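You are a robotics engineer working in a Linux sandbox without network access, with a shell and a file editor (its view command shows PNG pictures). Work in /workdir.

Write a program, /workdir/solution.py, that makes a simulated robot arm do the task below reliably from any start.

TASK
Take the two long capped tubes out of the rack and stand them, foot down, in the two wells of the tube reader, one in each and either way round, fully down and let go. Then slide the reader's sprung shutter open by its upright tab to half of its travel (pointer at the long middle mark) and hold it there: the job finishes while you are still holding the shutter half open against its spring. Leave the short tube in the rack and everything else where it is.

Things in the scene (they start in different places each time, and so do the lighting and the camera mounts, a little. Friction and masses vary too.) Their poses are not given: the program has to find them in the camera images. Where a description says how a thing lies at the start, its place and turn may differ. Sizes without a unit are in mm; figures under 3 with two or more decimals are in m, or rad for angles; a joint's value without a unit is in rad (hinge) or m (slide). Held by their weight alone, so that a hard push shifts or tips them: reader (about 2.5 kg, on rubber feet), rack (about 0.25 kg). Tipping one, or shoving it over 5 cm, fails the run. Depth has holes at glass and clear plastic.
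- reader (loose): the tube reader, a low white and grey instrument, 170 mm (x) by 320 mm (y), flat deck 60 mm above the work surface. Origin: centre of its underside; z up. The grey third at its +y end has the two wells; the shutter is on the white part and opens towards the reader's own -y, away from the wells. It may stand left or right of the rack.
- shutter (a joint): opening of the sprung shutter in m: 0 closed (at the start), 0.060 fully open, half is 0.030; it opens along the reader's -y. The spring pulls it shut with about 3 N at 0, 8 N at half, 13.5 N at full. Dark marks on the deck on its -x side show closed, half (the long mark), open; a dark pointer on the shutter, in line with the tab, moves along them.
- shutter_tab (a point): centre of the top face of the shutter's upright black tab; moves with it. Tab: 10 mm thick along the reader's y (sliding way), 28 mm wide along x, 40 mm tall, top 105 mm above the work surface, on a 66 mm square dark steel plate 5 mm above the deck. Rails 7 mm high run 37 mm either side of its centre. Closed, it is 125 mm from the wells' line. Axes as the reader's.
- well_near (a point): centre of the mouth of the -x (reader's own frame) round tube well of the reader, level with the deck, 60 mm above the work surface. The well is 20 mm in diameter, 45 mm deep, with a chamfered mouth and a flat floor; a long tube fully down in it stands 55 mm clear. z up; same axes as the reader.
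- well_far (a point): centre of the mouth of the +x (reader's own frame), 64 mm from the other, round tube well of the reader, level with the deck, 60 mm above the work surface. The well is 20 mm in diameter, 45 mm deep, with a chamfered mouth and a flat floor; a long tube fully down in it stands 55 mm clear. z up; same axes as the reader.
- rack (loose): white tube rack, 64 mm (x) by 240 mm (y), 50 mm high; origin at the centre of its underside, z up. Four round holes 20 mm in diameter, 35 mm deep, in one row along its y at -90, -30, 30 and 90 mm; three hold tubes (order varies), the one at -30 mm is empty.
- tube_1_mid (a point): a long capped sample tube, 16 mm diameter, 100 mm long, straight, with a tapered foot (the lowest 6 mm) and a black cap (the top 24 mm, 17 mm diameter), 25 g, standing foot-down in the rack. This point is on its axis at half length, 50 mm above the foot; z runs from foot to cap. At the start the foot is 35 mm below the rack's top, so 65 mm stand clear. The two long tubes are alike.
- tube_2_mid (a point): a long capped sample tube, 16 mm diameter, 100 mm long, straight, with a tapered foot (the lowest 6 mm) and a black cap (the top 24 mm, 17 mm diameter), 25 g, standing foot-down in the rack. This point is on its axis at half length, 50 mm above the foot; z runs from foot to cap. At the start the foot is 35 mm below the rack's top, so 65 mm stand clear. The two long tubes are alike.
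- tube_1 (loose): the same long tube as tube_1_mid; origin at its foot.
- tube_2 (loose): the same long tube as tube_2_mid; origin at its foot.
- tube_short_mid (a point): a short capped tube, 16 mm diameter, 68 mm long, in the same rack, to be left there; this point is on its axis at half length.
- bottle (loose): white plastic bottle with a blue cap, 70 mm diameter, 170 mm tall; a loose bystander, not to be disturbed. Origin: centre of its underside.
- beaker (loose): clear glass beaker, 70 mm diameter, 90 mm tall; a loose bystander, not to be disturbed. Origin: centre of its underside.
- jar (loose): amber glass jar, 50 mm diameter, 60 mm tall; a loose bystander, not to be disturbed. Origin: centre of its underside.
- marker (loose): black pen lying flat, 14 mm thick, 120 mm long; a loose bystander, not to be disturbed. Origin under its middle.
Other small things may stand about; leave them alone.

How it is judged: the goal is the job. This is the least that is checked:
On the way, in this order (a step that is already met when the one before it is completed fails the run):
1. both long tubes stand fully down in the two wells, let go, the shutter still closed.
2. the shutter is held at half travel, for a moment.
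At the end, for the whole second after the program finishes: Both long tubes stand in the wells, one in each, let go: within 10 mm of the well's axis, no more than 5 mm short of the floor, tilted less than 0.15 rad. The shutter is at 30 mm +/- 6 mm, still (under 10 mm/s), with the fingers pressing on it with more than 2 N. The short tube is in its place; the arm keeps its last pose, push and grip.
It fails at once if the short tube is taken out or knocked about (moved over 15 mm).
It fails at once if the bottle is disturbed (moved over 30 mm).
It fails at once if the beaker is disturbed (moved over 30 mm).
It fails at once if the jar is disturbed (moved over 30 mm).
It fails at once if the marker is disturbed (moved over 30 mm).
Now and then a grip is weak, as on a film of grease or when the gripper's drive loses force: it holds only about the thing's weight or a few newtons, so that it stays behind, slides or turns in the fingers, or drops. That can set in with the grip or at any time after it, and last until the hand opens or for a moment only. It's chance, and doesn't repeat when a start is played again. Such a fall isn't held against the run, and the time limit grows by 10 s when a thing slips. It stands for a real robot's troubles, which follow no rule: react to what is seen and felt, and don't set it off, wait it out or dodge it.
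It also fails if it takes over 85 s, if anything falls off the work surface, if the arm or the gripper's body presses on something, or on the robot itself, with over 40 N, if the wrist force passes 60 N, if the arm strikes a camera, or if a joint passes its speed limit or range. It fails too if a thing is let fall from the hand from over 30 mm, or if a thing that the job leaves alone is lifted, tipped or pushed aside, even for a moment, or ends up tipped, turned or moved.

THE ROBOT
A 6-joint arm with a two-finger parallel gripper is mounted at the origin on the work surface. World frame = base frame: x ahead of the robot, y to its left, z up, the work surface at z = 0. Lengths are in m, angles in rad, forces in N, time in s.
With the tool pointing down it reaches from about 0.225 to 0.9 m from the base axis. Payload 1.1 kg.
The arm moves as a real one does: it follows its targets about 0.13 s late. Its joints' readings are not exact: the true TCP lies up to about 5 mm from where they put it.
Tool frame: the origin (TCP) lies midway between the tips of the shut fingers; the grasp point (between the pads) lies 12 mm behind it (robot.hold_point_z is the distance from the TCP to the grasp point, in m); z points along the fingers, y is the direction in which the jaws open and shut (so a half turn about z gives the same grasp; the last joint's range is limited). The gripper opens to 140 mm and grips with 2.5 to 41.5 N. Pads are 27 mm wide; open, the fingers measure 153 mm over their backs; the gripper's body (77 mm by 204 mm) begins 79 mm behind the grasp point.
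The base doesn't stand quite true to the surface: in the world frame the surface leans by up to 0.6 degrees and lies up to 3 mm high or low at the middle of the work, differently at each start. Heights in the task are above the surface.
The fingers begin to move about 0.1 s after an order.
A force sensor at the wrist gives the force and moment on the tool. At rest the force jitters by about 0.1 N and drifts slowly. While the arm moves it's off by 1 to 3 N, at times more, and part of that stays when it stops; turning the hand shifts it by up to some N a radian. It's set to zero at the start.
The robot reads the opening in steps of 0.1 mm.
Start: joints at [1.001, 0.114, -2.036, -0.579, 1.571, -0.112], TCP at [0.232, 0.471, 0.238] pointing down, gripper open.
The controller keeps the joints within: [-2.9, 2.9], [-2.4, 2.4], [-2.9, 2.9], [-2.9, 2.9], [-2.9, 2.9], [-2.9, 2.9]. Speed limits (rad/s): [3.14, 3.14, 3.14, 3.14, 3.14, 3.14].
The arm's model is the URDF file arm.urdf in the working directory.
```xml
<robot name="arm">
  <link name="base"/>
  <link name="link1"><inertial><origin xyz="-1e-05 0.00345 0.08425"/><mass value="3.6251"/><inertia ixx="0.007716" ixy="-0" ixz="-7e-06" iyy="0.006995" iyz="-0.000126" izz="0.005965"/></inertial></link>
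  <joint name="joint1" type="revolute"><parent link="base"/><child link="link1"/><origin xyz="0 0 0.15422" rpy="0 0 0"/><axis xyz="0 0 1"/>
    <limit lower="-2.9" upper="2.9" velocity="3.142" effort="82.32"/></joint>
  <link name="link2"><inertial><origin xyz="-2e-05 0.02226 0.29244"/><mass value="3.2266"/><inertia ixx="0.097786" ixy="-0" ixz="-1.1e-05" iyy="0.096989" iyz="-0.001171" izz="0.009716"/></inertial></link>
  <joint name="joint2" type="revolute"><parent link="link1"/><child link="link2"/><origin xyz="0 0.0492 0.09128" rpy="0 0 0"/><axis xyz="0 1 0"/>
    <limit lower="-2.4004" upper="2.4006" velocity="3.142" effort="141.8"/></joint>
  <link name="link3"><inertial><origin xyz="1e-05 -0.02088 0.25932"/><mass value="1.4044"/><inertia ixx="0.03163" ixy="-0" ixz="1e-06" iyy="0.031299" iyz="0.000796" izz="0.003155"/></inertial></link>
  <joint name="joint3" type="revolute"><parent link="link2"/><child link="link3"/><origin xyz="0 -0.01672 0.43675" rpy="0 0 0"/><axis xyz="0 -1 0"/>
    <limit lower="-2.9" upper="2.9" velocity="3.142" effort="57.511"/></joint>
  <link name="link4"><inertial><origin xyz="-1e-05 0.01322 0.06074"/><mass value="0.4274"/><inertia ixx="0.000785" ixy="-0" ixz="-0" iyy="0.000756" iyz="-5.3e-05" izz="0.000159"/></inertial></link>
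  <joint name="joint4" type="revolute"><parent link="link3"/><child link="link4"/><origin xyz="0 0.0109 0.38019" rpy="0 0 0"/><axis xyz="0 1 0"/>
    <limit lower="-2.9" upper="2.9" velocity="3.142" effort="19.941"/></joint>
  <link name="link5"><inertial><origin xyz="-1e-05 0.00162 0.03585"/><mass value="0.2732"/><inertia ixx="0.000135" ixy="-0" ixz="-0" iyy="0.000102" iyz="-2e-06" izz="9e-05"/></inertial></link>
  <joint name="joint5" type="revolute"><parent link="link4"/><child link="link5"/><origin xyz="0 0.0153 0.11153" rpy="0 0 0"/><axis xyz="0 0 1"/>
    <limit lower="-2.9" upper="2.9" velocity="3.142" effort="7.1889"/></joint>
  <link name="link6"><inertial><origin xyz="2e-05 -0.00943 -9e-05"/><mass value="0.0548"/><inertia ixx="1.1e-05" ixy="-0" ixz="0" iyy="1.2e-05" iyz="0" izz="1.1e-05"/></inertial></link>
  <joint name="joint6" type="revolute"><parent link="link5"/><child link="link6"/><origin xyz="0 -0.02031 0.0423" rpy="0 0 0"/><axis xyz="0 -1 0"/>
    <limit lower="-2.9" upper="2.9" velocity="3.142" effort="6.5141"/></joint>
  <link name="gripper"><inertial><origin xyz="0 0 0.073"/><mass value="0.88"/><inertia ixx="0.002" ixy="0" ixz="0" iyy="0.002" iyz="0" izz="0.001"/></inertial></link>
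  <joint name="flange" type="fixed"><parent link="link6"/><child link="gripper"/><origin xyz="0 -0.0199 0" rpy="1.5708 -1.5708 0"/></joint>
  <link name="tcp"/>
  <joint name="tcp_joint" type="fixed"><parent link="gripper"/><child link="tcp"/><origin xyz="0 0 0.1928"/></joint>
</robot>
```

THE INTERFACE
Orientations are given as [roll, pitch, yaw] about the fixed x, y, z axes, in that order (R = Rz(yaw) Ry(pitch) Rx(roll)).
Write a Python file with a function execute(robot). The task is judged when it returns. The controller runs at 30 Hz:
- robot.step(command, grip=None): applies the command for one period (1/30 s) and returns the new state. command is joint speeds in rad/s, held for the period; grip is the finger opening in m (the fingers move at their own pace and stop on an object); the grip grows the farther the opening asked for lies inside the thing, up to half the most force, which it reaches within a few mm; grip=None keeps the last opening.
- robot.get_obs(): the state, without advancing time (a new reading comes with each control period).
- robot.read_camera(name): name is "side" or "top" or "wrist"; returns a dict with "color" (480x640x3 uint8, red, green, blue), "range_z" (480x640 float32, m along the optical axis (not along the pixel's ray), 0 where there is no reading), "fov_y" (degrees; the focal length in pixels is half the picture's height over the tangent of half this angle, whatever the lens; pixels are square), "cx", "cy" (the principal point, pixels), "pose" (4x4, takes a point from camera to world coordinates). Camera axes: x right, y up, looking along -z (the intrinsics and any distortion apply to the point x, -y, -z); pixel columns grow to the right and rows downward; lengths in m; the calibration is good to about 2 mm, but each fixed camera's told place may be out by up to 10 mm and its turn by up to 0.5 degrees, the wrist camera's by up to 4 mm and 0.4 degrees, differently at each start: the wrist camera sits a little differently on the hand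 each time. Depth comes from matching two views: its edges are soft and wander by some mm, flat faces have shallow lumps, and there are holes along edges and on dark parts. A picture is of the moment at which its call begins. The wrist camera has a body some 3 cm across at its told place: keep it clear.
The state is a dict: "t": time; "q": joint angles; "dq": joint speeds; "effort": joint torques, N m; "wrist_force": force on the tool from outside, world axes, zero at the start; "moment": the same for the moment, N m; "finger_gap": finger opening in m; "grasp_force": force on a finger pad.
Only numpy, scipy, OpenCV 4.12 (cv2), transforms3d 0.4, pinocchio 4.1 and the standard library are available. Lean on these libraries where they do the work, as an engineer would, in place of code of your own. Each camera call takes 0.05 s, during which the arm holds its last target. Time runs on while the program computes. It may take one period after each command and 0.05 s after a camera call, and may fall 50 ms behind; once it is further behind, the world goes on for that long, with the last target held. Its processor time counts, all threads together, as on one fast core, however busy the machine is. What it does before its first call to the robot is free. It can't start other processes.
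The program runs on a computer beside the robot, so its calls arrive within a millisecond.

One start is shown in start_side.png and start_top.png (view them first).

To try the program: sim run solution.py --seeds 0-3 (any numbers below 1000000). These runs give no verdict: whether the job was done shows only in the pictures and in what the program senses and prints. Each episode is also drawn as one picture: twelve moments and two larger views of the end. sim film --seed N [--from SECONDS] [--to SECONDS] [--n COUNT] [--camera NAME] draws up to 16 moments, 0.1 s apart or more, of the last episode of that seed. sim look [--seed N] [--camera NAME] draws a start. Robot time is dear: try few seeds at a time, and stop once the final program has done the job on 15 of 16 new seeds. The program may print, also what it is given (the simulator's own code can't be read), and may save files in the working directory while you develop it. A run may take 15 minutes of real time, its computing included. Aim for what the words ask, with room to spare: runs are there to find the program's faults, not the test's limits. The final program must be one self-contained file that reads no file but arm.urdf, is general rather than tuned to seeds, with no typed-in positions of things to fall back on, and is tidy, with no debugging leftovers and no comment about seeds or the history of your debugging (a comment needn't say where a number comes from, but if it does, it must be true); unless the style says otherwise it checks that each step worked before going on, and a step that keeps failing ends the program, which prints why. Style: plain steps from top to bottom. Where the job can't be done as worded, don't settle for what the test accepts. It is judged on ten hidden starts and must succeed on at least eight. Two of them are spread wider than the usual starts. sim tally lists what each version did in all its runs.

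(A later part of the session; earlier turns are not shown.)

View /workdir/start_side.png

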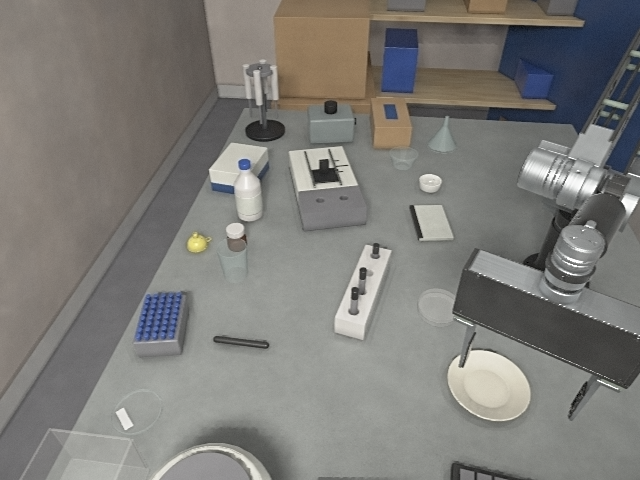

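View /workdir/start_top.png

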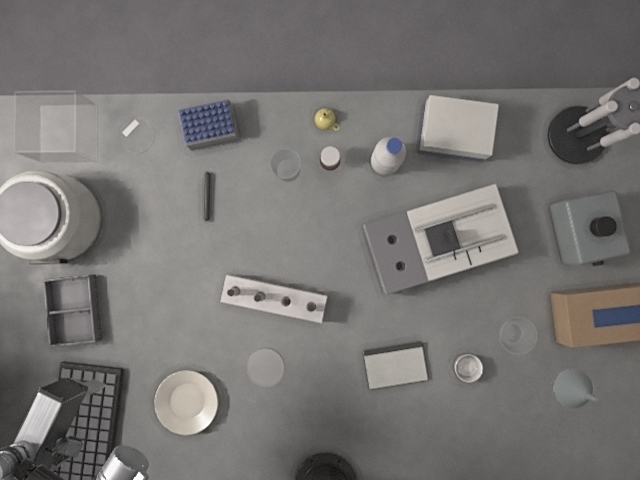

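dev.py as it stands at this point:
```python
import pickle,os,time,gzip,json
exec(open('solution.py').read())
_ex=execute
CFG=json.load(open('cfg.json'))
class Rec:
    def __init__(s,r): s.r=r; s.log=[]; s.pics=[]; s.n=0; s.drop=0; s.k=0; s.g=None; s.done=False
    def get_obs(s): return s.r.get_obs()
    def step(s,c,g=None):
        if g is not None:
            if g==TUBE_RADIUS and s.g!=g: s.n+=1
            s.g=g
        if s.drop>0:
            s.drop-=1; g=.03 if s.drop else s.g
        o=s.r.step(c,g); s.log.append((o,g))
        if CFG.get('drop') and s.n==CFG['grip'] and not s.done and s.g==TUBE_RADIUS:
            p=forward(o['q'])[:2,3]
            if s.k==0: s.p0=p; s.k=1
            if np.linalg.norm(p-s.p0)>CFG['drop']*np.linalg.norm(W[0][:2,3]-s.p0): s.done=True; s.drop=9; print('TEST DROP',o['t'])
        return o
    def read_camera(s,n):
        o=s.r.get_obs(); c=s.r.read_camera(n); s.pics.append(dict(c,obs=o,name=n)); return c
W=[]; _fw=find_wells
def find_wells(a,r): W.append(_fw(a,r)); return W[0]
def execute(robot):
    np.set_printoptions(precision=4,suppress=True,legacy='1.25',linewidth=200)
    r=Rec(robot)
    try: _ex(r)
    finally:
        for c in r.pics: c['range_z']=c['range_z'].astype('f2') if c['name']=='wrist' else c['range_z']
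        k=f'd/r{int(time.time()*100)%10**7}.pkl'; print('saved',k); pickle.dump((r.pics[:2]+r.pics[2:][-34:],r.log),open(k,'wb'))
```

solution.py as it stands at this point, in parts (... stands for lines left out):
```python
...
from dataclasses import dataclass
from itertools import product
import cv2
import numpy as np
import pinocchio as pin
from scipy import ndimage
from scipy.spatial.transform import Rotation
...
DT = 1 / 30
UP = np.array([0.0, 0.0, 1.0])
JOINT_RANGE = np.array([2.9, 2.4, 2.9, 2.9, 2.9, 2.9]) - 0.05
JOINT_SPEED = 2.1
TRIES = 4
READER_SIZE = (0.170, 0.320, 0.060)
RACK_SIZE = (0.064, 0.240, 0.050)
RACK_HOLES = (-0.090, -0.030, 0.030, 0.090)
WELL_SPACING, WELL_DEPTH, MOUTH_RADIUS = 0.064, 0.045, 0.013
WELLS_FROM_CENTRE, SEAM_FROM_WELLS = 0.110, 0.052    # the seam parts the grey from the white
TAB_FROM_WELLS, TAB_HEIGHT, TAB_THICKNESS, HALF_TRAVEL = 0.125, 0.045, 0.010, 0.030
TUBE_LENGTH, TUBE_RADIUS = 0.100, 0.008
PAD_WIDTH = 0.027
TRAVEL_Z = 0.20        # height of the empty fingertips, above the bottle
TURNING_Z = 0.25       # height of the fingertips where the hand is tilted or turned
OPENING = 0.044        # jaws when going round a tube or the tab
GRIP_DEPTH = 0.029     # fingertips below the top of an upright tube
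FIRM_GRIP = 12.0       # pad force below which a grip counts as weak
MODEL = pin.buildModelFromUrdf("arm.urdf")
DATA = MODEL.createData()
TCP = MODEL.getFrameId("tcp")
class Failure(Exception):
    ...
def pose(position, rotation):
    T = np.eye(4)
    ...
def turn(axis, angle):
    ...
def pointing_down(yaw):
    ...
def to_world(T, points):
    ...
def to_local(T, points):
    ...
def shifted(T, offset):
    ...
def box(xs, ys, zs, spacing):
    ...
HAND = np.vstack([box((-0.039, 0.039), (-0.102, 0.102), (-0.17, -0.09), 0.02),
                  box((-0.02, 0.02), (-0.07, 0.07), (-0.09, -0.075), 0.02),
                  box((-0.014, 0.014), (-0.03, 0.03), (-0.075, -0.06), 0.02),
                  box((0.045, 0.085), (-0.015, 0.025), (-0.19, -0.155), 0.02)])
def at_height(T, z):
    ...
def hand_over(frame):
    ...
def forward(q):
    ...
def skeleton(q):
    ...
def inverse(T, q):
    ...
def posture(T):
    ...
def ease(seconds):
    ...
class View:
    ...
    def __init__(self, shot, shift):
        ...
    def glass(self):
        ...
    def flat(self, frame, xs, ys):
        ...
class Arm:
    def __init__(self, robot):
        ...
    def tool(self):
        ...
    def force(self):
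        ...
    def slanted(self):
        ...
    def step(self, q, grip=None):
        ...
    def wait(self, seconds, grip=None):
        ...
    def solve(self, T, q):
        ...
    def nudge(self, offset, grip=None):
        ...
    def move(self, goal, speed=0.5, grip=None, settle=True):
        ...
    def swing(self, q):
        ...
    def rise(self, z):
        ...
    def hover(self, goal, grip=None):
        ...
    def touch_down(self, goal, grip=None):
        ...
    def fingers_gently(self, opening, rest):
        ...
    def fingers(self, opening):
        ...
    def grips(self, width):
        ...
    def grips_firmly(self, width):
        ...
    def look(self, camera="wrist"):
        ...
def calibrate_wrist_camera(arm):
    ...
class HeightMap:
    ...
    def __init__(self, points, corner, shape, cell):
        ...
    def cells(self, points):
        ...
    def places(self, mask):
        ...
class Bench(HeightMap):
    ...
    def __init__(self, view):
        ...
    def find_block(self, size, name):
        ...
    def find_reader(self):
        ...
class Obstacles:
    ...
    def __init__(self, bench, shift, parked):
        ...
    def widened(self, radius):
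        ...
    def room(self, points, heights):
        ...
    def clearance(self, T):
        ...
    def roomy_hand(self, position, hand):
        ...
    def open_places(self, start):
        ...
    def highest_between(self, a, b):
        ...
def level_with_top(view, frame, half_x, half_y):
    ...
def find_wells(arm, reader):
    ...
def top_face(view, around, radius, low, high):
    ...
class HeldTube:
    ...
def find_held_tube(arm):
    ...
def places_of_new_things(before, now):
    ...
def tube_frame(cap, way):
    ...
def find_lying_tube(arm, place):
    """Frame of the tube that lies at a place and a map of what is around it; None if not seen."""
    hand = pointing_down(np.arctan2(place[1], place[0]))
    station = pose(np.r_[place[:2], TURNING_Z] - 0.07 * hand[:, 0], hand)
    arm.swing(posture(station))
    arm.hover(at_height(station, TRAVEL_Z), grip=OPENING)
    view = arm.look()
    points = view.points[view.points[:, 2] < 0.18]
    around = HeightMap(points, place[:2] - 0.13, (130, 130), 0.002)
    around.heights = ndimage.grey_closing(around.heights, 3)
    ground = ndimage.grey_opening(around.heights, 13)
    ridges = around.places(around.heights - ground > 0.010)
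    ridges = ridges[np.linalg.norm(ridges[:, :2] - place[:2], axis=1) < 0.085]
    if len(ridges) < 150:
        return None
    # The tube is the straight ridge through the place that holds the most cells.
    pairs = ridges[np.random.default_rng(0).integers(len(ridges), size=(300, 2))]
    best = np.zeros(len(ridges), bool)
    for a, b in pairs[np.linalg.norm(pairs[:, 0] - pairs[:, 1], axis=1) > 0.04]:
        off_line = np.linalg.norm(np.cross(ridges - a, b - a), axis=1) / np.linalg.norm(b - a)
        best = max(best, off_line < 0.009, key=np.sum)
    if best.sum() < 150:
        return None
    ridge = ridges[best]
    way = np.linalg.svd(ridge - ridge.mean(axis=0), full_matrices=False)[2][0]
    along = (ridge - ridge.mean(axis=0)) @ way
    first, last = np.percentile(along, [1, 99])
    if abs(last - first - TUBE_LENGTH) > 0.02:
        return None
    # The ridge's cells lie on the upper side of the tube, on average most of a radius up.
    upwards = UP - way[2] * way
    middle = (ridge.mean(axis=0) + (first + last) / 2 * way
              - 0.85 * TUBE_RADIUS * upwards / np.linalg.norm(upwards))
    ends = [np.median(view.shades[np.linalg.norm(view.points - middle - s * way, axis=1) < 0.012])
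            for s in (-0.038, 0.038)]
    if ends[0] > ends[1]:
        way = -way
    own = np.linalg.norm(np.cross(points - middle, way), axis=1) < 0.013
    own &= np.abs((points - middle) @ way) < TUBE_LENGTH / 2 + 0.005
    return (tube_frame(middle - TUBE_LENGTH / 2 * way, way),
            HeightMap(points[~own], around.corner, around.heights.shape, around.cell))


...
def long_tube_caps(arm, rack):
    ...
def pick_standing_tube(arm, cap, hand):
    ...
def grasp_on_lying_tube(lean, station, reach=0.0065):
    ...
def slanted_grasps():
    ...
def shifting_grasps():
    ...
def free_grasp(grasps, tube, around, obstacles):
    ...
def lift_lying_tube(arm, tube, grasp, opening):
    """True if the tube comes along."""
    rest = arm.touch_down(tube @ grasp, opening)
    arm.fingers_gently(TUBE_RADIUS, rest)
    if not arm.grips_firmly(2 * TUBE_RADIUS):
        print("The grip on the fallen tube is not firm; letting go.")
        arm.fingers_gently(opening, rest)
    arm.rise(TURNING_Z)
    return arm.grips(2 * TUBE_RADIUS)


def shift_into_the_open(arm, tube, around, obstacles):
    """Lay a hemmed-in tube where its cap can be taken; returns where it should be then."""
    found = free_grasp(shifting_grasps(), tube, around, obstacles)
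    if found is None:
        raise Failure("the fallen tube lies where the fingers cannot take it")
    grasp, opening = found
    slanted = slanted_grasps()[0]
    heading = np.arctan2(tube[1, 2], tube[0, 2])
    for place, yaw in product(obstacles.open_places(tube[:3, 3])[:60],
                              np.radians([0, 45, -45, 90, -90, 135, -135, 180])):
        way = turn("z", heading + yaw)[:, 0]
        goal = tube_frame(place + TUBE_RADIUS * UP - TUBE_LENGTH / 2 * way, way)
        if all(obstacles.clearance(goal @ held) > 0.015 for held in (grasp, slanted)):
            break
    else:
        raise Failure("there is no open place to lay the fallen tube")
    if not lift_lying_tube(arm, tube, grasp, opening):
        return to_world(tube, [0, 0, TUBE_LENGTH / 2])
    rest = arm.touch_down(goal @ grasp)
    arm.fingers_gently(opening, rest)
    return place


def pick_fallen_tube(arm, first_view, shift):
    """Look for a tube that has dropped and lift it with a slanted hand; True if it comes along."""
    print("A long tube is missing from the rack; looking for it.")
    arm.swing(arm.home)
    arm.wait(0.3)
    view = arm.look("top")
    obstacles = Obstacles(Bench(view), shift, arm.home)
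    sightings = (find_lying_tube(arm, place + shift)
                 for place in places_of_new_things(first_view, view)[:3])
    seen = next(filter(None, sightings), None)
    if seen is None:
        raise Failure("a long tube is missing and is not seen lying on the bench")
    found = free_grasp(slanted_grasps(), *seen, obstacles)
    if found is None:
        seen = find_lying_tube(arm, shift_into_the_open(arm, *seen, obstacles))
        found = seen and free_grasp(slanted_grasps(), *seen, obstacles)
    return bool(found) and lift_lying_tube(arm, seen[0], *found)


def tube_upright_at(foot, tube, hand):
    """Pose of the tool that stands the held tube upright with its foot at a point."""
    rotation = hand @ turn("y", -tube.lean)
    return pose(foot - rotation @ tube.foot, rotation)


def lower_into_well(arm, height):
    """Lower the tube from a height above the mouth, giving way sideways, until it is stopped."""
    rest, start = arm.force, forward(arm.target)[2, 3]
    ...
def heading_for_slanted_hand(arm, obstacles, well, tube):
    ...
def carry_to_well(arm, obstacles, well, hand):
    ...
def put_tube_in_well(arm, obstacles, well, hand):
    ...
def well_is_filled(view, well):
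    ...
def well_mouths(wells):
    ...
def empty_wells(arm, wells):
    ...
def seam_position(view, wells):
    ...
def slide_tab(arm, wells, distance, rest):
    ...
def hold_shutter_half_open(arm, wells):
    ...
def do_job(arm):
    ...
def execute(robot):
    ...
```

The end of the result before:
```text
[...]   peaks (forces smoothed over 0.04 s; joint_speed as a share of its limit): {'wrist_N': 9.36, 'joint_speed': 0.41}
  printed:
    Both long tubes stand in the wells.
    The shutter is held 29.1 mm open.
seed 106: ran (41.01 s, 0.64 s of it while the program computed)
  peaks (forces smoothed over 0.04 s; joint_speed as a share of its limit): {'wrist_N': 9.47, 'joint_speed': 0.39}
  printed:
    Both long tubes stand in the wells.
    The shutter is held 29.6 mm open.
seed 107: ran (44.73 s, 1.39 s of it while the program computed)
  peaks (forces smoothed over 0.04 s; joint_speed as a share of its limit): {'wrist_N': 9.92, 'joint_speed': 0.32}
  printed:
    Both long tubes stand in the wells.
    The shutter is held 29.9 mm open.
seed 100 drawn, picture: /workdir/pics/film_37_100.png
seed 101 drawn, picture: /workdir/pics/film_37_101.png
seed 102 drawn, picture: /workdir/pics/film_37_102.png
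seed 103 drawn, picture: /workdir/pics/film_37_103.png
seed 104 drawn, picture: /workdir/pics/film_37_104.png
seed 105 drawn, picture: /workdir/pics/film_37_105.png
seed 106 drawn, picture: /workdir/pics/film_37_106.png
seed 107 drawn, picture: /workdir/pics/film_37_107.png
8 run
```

```bash
cd /workdir; python -c "
import pickle
p,log=pickle.load(open('d/r2045823.pkl','rb'))
print([(c['name'][0],round(c['obs']['t'],1)) for c in p])
print([(round(o['t'],1),round(o['finger_gap']*1e3,1),round(o['grasp_force'],1)) for o,g in log[::10] if o['t']>35 and o['grasp_force']>0])"
cat e0.py > edit7.py; cat >> edit7.py <<'E'
between('    rest = arm.touch_down(tube @ grasp, opening)','def shift_into_the_open','''    rest = arm.touch_down(tube @ grasp, opening)
    for _ in range(2):
        arm.fingers_gently(TUBE_RADIUS, rest)
        if arm.grips_firmly(2 * TUBE_RADIUS):
            break
        print("The grip on the fallen tube is not firm; letting go to try again.")
        arm.fingers_gently(opening, rest)
    arm.rise(TURNING_Z)
    return arm.grips(2 * TUBE_RADIUS)


''')
between('''    if seen is None:
        raise Failure("a long tube is missing''','def tube_upright_at','''    if seen is None:
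        raise Failure("a long tube is missing and is not seen lying on the bench")
    for _ in range(TRIES):
        tube, around = seen
        found = free_grasp(slanted_grasps(), tube, around, obstacles)
        if found is None:
            place = shift_into_the_open(arm, tube, around, obstacles)
        elif lift_lying_tube(arm, tube, *found):
            return True
        else:
            place = to_world(tube, [0, 0, TUBE_LENGTH / 2])
        seen = find_lying_tube(arm, place)
        if seen is None:
            break
    return False


''')
rep("The tube is the straight ridge through the place that holds the most cells.","The tube is the straight ridge that holds the most cells.")
open('solution.py','w').write(s)
E
python edit7.py; sim run dev.py --seeds 7
```

```text
[('t', 0.0), ('w', 1.3), ('w', 4.8), ('w', 7.0), ('w', 8.6), ('w', 10.8), ('w', 10.9), ('w', 13.8), ('w', 16.6), ('w', 19.4), ('w', 21.5), ('w', 23.0), ('w', 25.2), ('w', 25.3), ('w', 30.0), ('w', 32.1), ('t', 33.8), ('w', 35.8), ('w', 53.9), ('w', 65.7), ('t', 67.3), ('w', 69.5), ('w', 77.1), ('w', 79.7), ('w', 82.7)]
[(40.8, 32.0, 3.6), (41.1, 24.3, 0.6), (41.5, 15.8, 6.3), (41.8, 15.4, 20.7), (42.1, 15.4, 20.7), (42.5, 15.4, 20.7), (42.8, 15.4, 20.7), (43.1, 15.4, 20.7), (43.5, 15.4, 20.7), (43.8, 15.4, 20.7), (44.1, 15.4, 20.7), (44.5, 15.4, 20.7), (44.8, 15.4, 20.7), (45.1, 15.4, 20.7), (45.5, 15.4, 20.7), (45.8, 15.4, 20.7), (46.1, 15.4, 20.7), (46.5, 15.4, 20.7), (46.8, 15.4, 20.7), (47.1, 15.4, 20.7), (47.5, 15.4, 20.7), (47.8, 15.4, 20.7), (48.1, 15.4, 20.7), (48.5, 15.4, 20.7), (48.8, 15.4, 20.7), (49.1, 15.4, 20.8), (49.5, 18.9, 2.4), (49.8, 27.6, 1.7), (50.1, 32.0, 1.0), (59.6, 25.9, 0.1), (60.0, 17.4, 0.1), (60.3, 16.5, 1.0), (60.6, 16.1, 11.7), (61.0, 24.3, 0.2), (61.3, 31.8, 0.3), (75.6, 15.9, 20.7), (76.0, 15.9, 20.7), (76.3, 15.9, 20.7), (76.6, 15.9, 20.7), (77.0, 15.9, 20.7), (77.4, 15.9, 20.7), (77.7, 15.9, 20.7), (78.0, 15.9, 20.7), (78.4, 15.9, 20.7), (78.7, 15.9, 20.7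), (79.0, 15.9, 20.7), (79.4, 15.9, 20.7), (79.7, 15.9, 20.7), (80.1, 15.9, 20.7), (80.4, 15.9, 20.7), (80.7, 15.9, 20.7), (81.1, 15.9, 20.7), (81.4, 15.9, 20.7), (81.7, 15.9, 20.7), (82.1, 15.9, 20.7), (82.4, 15.9, 20.7), (82.8, 15.9, 20.8)]
seed 7: ran (73.51 s, 1.21 s of it while the program computed)
  peaks (forces smoothed over 0.04 s; joint_speed as a share of its limit): {'wrist_N': 11.7, 'joint_speed': 0.66}
  printed:
    TEST DROP 27.4083
    The tube has slipped out of the fingers.
    A long tube is missing from the rack; looking for it.
    Both long tubes stand in the wells.
    The shutter is held 29.9 mm open.
    saved d/r2115981.pkl
seed 7 drawn, picture: /workdir/pics/film_38_7.png
1 run
```

```bash
cd /workdir; sim run solution.py --seeds 200-207 | grep -v drawn;  sim run solution.py --seeds 208-215 | grep -v drawn
```

```text
seed 200: ran (44.26 s, 0.97 s of it while the program computed)
  peaks (forces smoothed over 0.04 s; joint_speed as a share of its limit): {'wrist_N': 9.08, 'joint_speed': 0.57}
  printed:
    Both long tubes stand in the wells.
    The shutter is held 29.1 mm open.
seed 201: ran (43.85 s, 0.88 s of it while the program computed)
  peaks (forces smoothed over 0.04 s; joint_speed as a share of its limit): {'wrist_N': 9.39, 'joint_speed': 0.29}
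  printed:
    Both long tubes stand in the wells.
    The shutter is held 29.9 mm open.
seed 202: ran (43.63 s, 0.92 s of it while the program computed)
  peaks (forces smoothed over 0.04 s; joint_speed as a share of its limit): {'wrist_N': 10.67, 'joint_speed': 0.37}
  printed:
    Both long tubes stand in the wells.
    The shutter is held 29.9 mm open.
seed 203: ran (44.04 s, 0.99 s of it while the program computed)
  peaks (forces smoothed over 0.04 s; joint_speed as a share of its limit): {'wrist_N': 9.31, 'joint_speed': 0.49}
  printed:
    Both long tubes stand in the wells.
    The shutter is held 29.9 mm open.
seed 204: ran (46.48 s, 0.75 s of it while the program computed)
  peaks (forces smoothed over 0.04 s; joint_speed as a share of its limit): {'wrist_N': 9.21, 'joint_speed': 0.36}
  printed:
    Both long tubes stand in the wells.
    The shutter is held 29.9 mm open.
seed 205: ran (41.13 s, 0.68 s of it while the program computed)
  peaks (forces smoothed over 0.04 s; joint_speed as a share of its limit): {'wrist_N': 10.21, 'joint_speed': 0.46}
  printed:
    Both long tubes stand in the wells.
    The shutter is held 29.1 mm open.
seed 206: ran (44.86 s, 0.66 s of it while the program computed)
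  peaks (forces smoothed over 0.04 s; joint_speed as a share of its limit): {'wrist_N': 9.4, 'joint_speed': 0.34}
  printed:
    Both long tubes stand in the wells.
    The shutter is held 29.9 mm open.
seed 207: ran (43.18 s, 0.65 s of it while the program computed)
  peaks (forces smoothed over 0.04 s; joint_speed as a share of its limit): {'wrist_N': 9.65, 'joint_speed': 0.3}
  printed:
    Both long tubes stand in the wells.
    The shutter is held 29.9 mm open.
8 run
seed 208: ran (44.97 s, 1.07 s of it while the program computed)
  peaks (forces smoothed over 0.04 s; joint_speed as a share of its limit): {'wrist_N': 9.19, 'joint_speed': 0.31}
  printed:
    Both long tubes stand in the wells.
    The shutter is held 29.9 mm open.
seed 209: ran (42.07 s, 0.67 s of it while the program computed)
  peaks (forces smoothed over 0.04 s; joint_speed as a share of its limit): {'wrist_N': 9.91, 'joint_speed': 0.32}
  printed:
    Both long tubes stand in the wells.
    The shutter is held 29.8 mm open.
seed 210: ran (40.06 s, 0.59 s of it while the program computed)
  peaks (forces smoothed over 0.04 s; joint_speed as a share of its limit): {'wrist_N': 9.47, 'joint_speed': 0.38}
  printed:
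    Both long tubes stand in the wells.
    The shutter is held 29.9 mm open.
seed 211: ran (50.75 s, 0.63 s of it while the program computed)
  peaks (forces smoothed over 0.04 s; joint_speed as a share of its limit): {'wrist_N': 9.89, 'joint_speed': 0.29}
  printed:
    The grip on the tube did not hold; letting go to try again.
    Both long tubes stand in the wells.
    The shutter is held 29.9 mm open.
seed 212: ran (41.94 s, 0.68 s of it while the program computed)
  peaks (forces smoothed over 0.04 s; joint_speed as a share of its limit): {'wrist_N': 9.69, 'joint_speed': 0.38}
  printed:
    Both long tubes stand in the wells.
    The shutter is held 29.8 mm open.
seed 213: ran (39.56 s, 0.81 s of it while the program computed)
  peaks (forces smoothed over 0.04 s; joint_speed as a share of its limit): {'wrist_N': 9.69, 'joint_speed': 0.63}
  printed:
    Both long tubes stand in the wells.
    The shutter is held 29.6 mm open.
seed 214: ran (41.26 s, 0.68 s of it while the program computed)
  peaks (forces smoothed over 0.04 s; joint_speed as a share of its limit): {'wrist_N': 9.97, 'joint_speed': 0.39}
  printed:
    Both long tubes stand in the wells.
    The shutter is held 29.2 mm open.
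seed 215: ran (45.24 s, 0.74 s of it while the program computed)
  peaks (forces smoothed over 0.04 s; joint_speed as a share of its limit): {'wrist_N': 10.19, 'joint_speed': 0.31}
  printed:
    Both long tubes stand in the wells.
    The shutter is held 29.6 mm open.
8 run
```

```bash
cd /workdir; for s in $(seq 200 215); do sim look --seed $s --camera top; done > looks.txt; python -c "
import cv2,glob,numpy as np
L=[l.split()[-1] for l in open('looks.txt')]
W=[];D=[]
for s,l in zip(range(200,216),L):
    im=cv2.imread(glob.glob(f'pics/film_*_{s}.png')[0]); w,t=im[675:,:600],im[675:,600:]
    W.append(cv2.resize(w,(480,360),interpolation=3))
    a=cv2.resize(cv2.imread(l),(600,450),interpolation=3)
    g=lambda x:cv2.cvtColor(x,6)
    D.append(cv2.resize(np.dstack([g(t),g(t),g(a)]),(480,360),interpolation=3))
for n,X in(('m.png',W),('m2.png',D)): cv2.imwrite(n,np.vstack([np.hstack(X[i:i+4]) for i in range(0,16,4)]))"; sim tally solution.py; grep -n 'print(' solution.py; grep -n -i 'seed\|debug' solution.py
```

View /workdir/m.png

View /workdir/m2.png

```text
version 1, p0.py: 2 runs, on seeds 0-1; peak wrist force 0 N, highest fall 0 mm, largest shift of a thing to be left alone 0 mm
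version 2, p1.py: 1 runs, on seeds 1; peak wrist force 1 N, highest fall 0 mm, largest shift of a thing to be left alone 0 mm
version 3, p2.py: 1 runs, on seeds 1; peak wrist force 12 N, highest fall 0 mm, largest shift of a thing to be left alone 0 mm
version 4, dev.py: 4 runs, on seeds 0-3; peak wrist force 19 N, highest fall 0 mm, largest shift of a thing to be left alone 0 mm
version 5, dev.py: 22 runs, on seeds 0,2,4-8,10-15; peak wrist force 28 N, highest fall 115 mm, largest shift of a thing to be left alone 8 mm
version 6, solution.py: 8 runs, on seeds 100-107; peak wrist force 10 N, highest fall 0 mm, largest shift of a thing to be left alone 0 mm
version 7, solution.py as it stands: 16 runs, on seeds 200-215; peak wrist force 11 N, highest fall 0 mm, largest shift of a thing to be left alone 0 mm
613:    print("The grip on the tube did not hold; letting go to try again.")
658:        print("The grip on the fallen tube is not firm; letting go to try again.")
689:    print("A long tube is missing from the rack; looking for it.")
776:            print("The tube has slipped out of the fingers.")
865:                print(f"The shutter is held {1000 * opened:.1f} mm open.")
867:    print("The shutter is not held at half travel; easing it shut to try again.")
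905:    print("Both long tubes stand in the wells.")
916:        print(f"Stopped: {reason}.")
```

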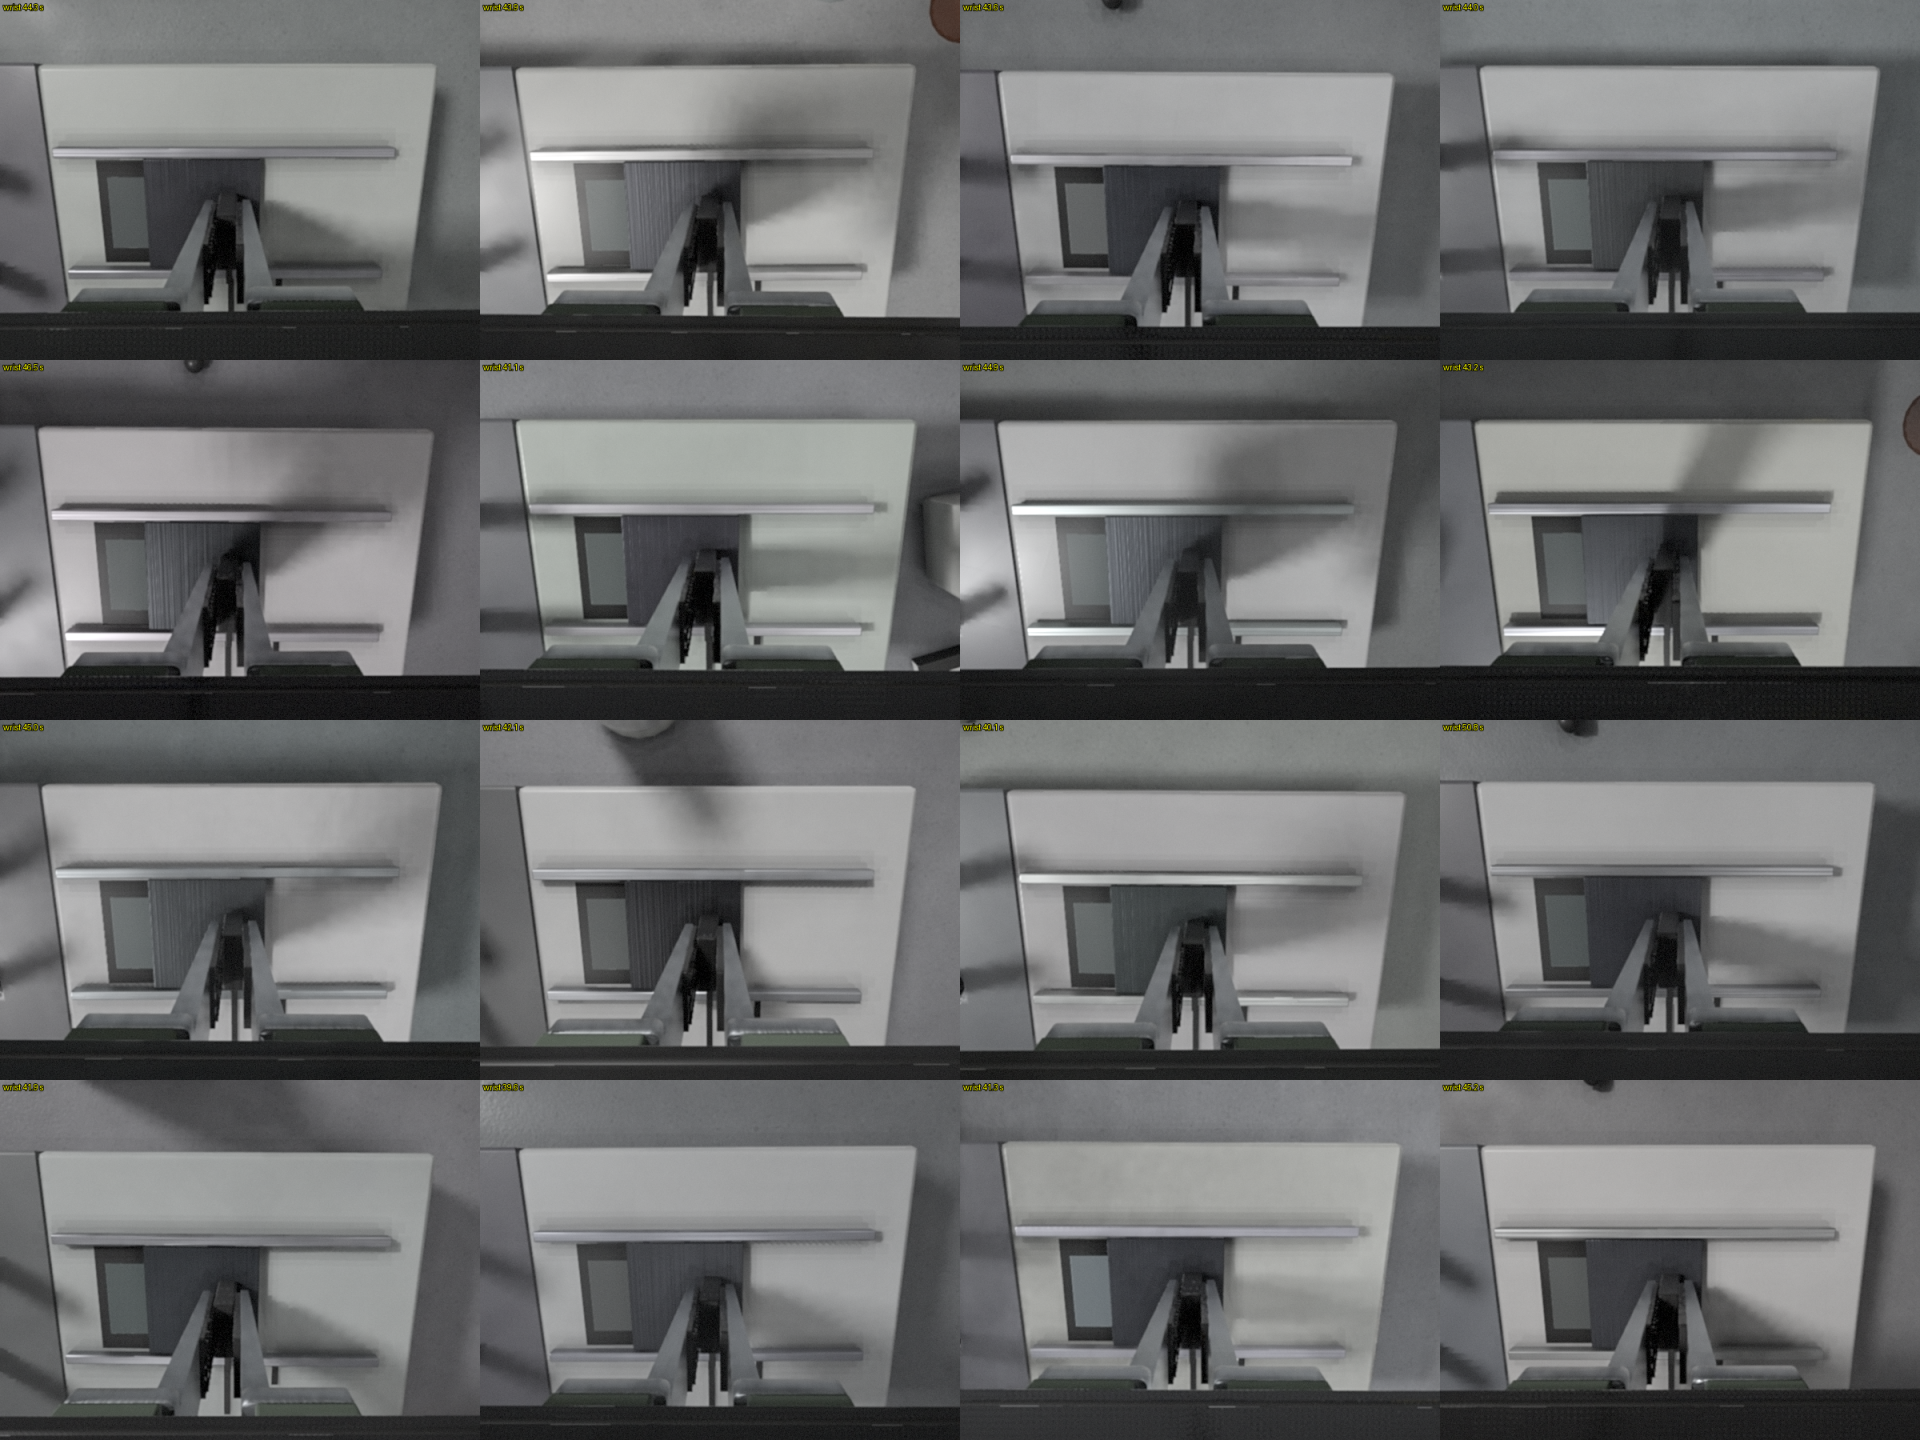

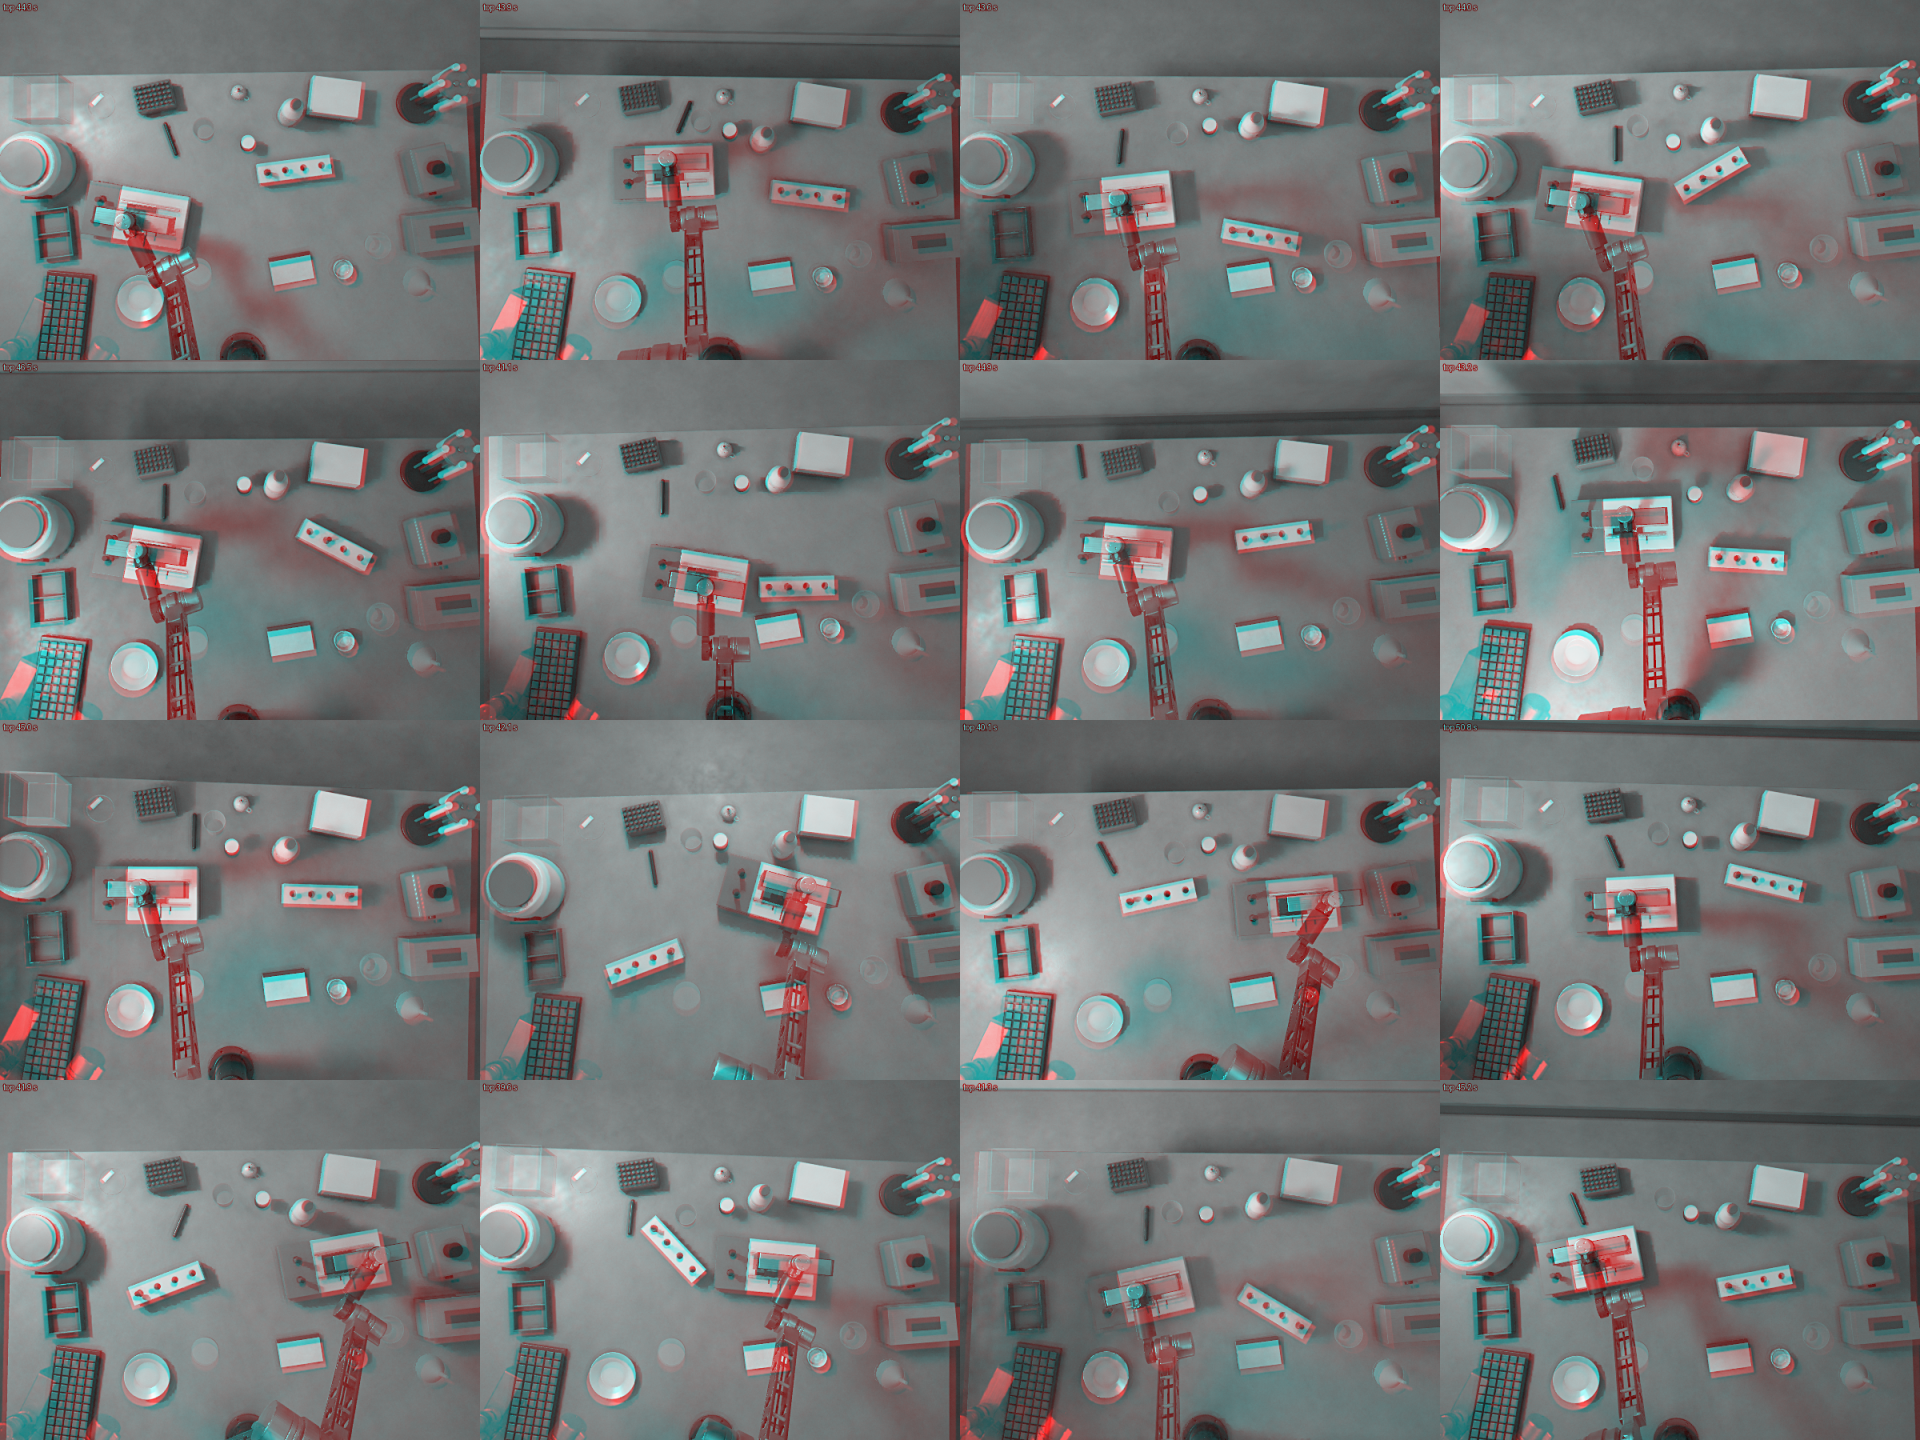

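```bash
cd /workdir; rm -rf d __pycache__ e0.py edit*.py t[0-9].py p[0-9].py base.py v.py dev.py cfg.json looks.txt m.png m2.png; ls; sim tally solution.py | tail -1
```

```text
arm.urdf
pics
solution.py
start_side.png
start_top.png
version 7, solution.py as it stands: 16 runs, on seeds 200-215; peak wrist force 11 N, highest fall 0 mm, largest shift of a thing to be left alone 0 mm
```

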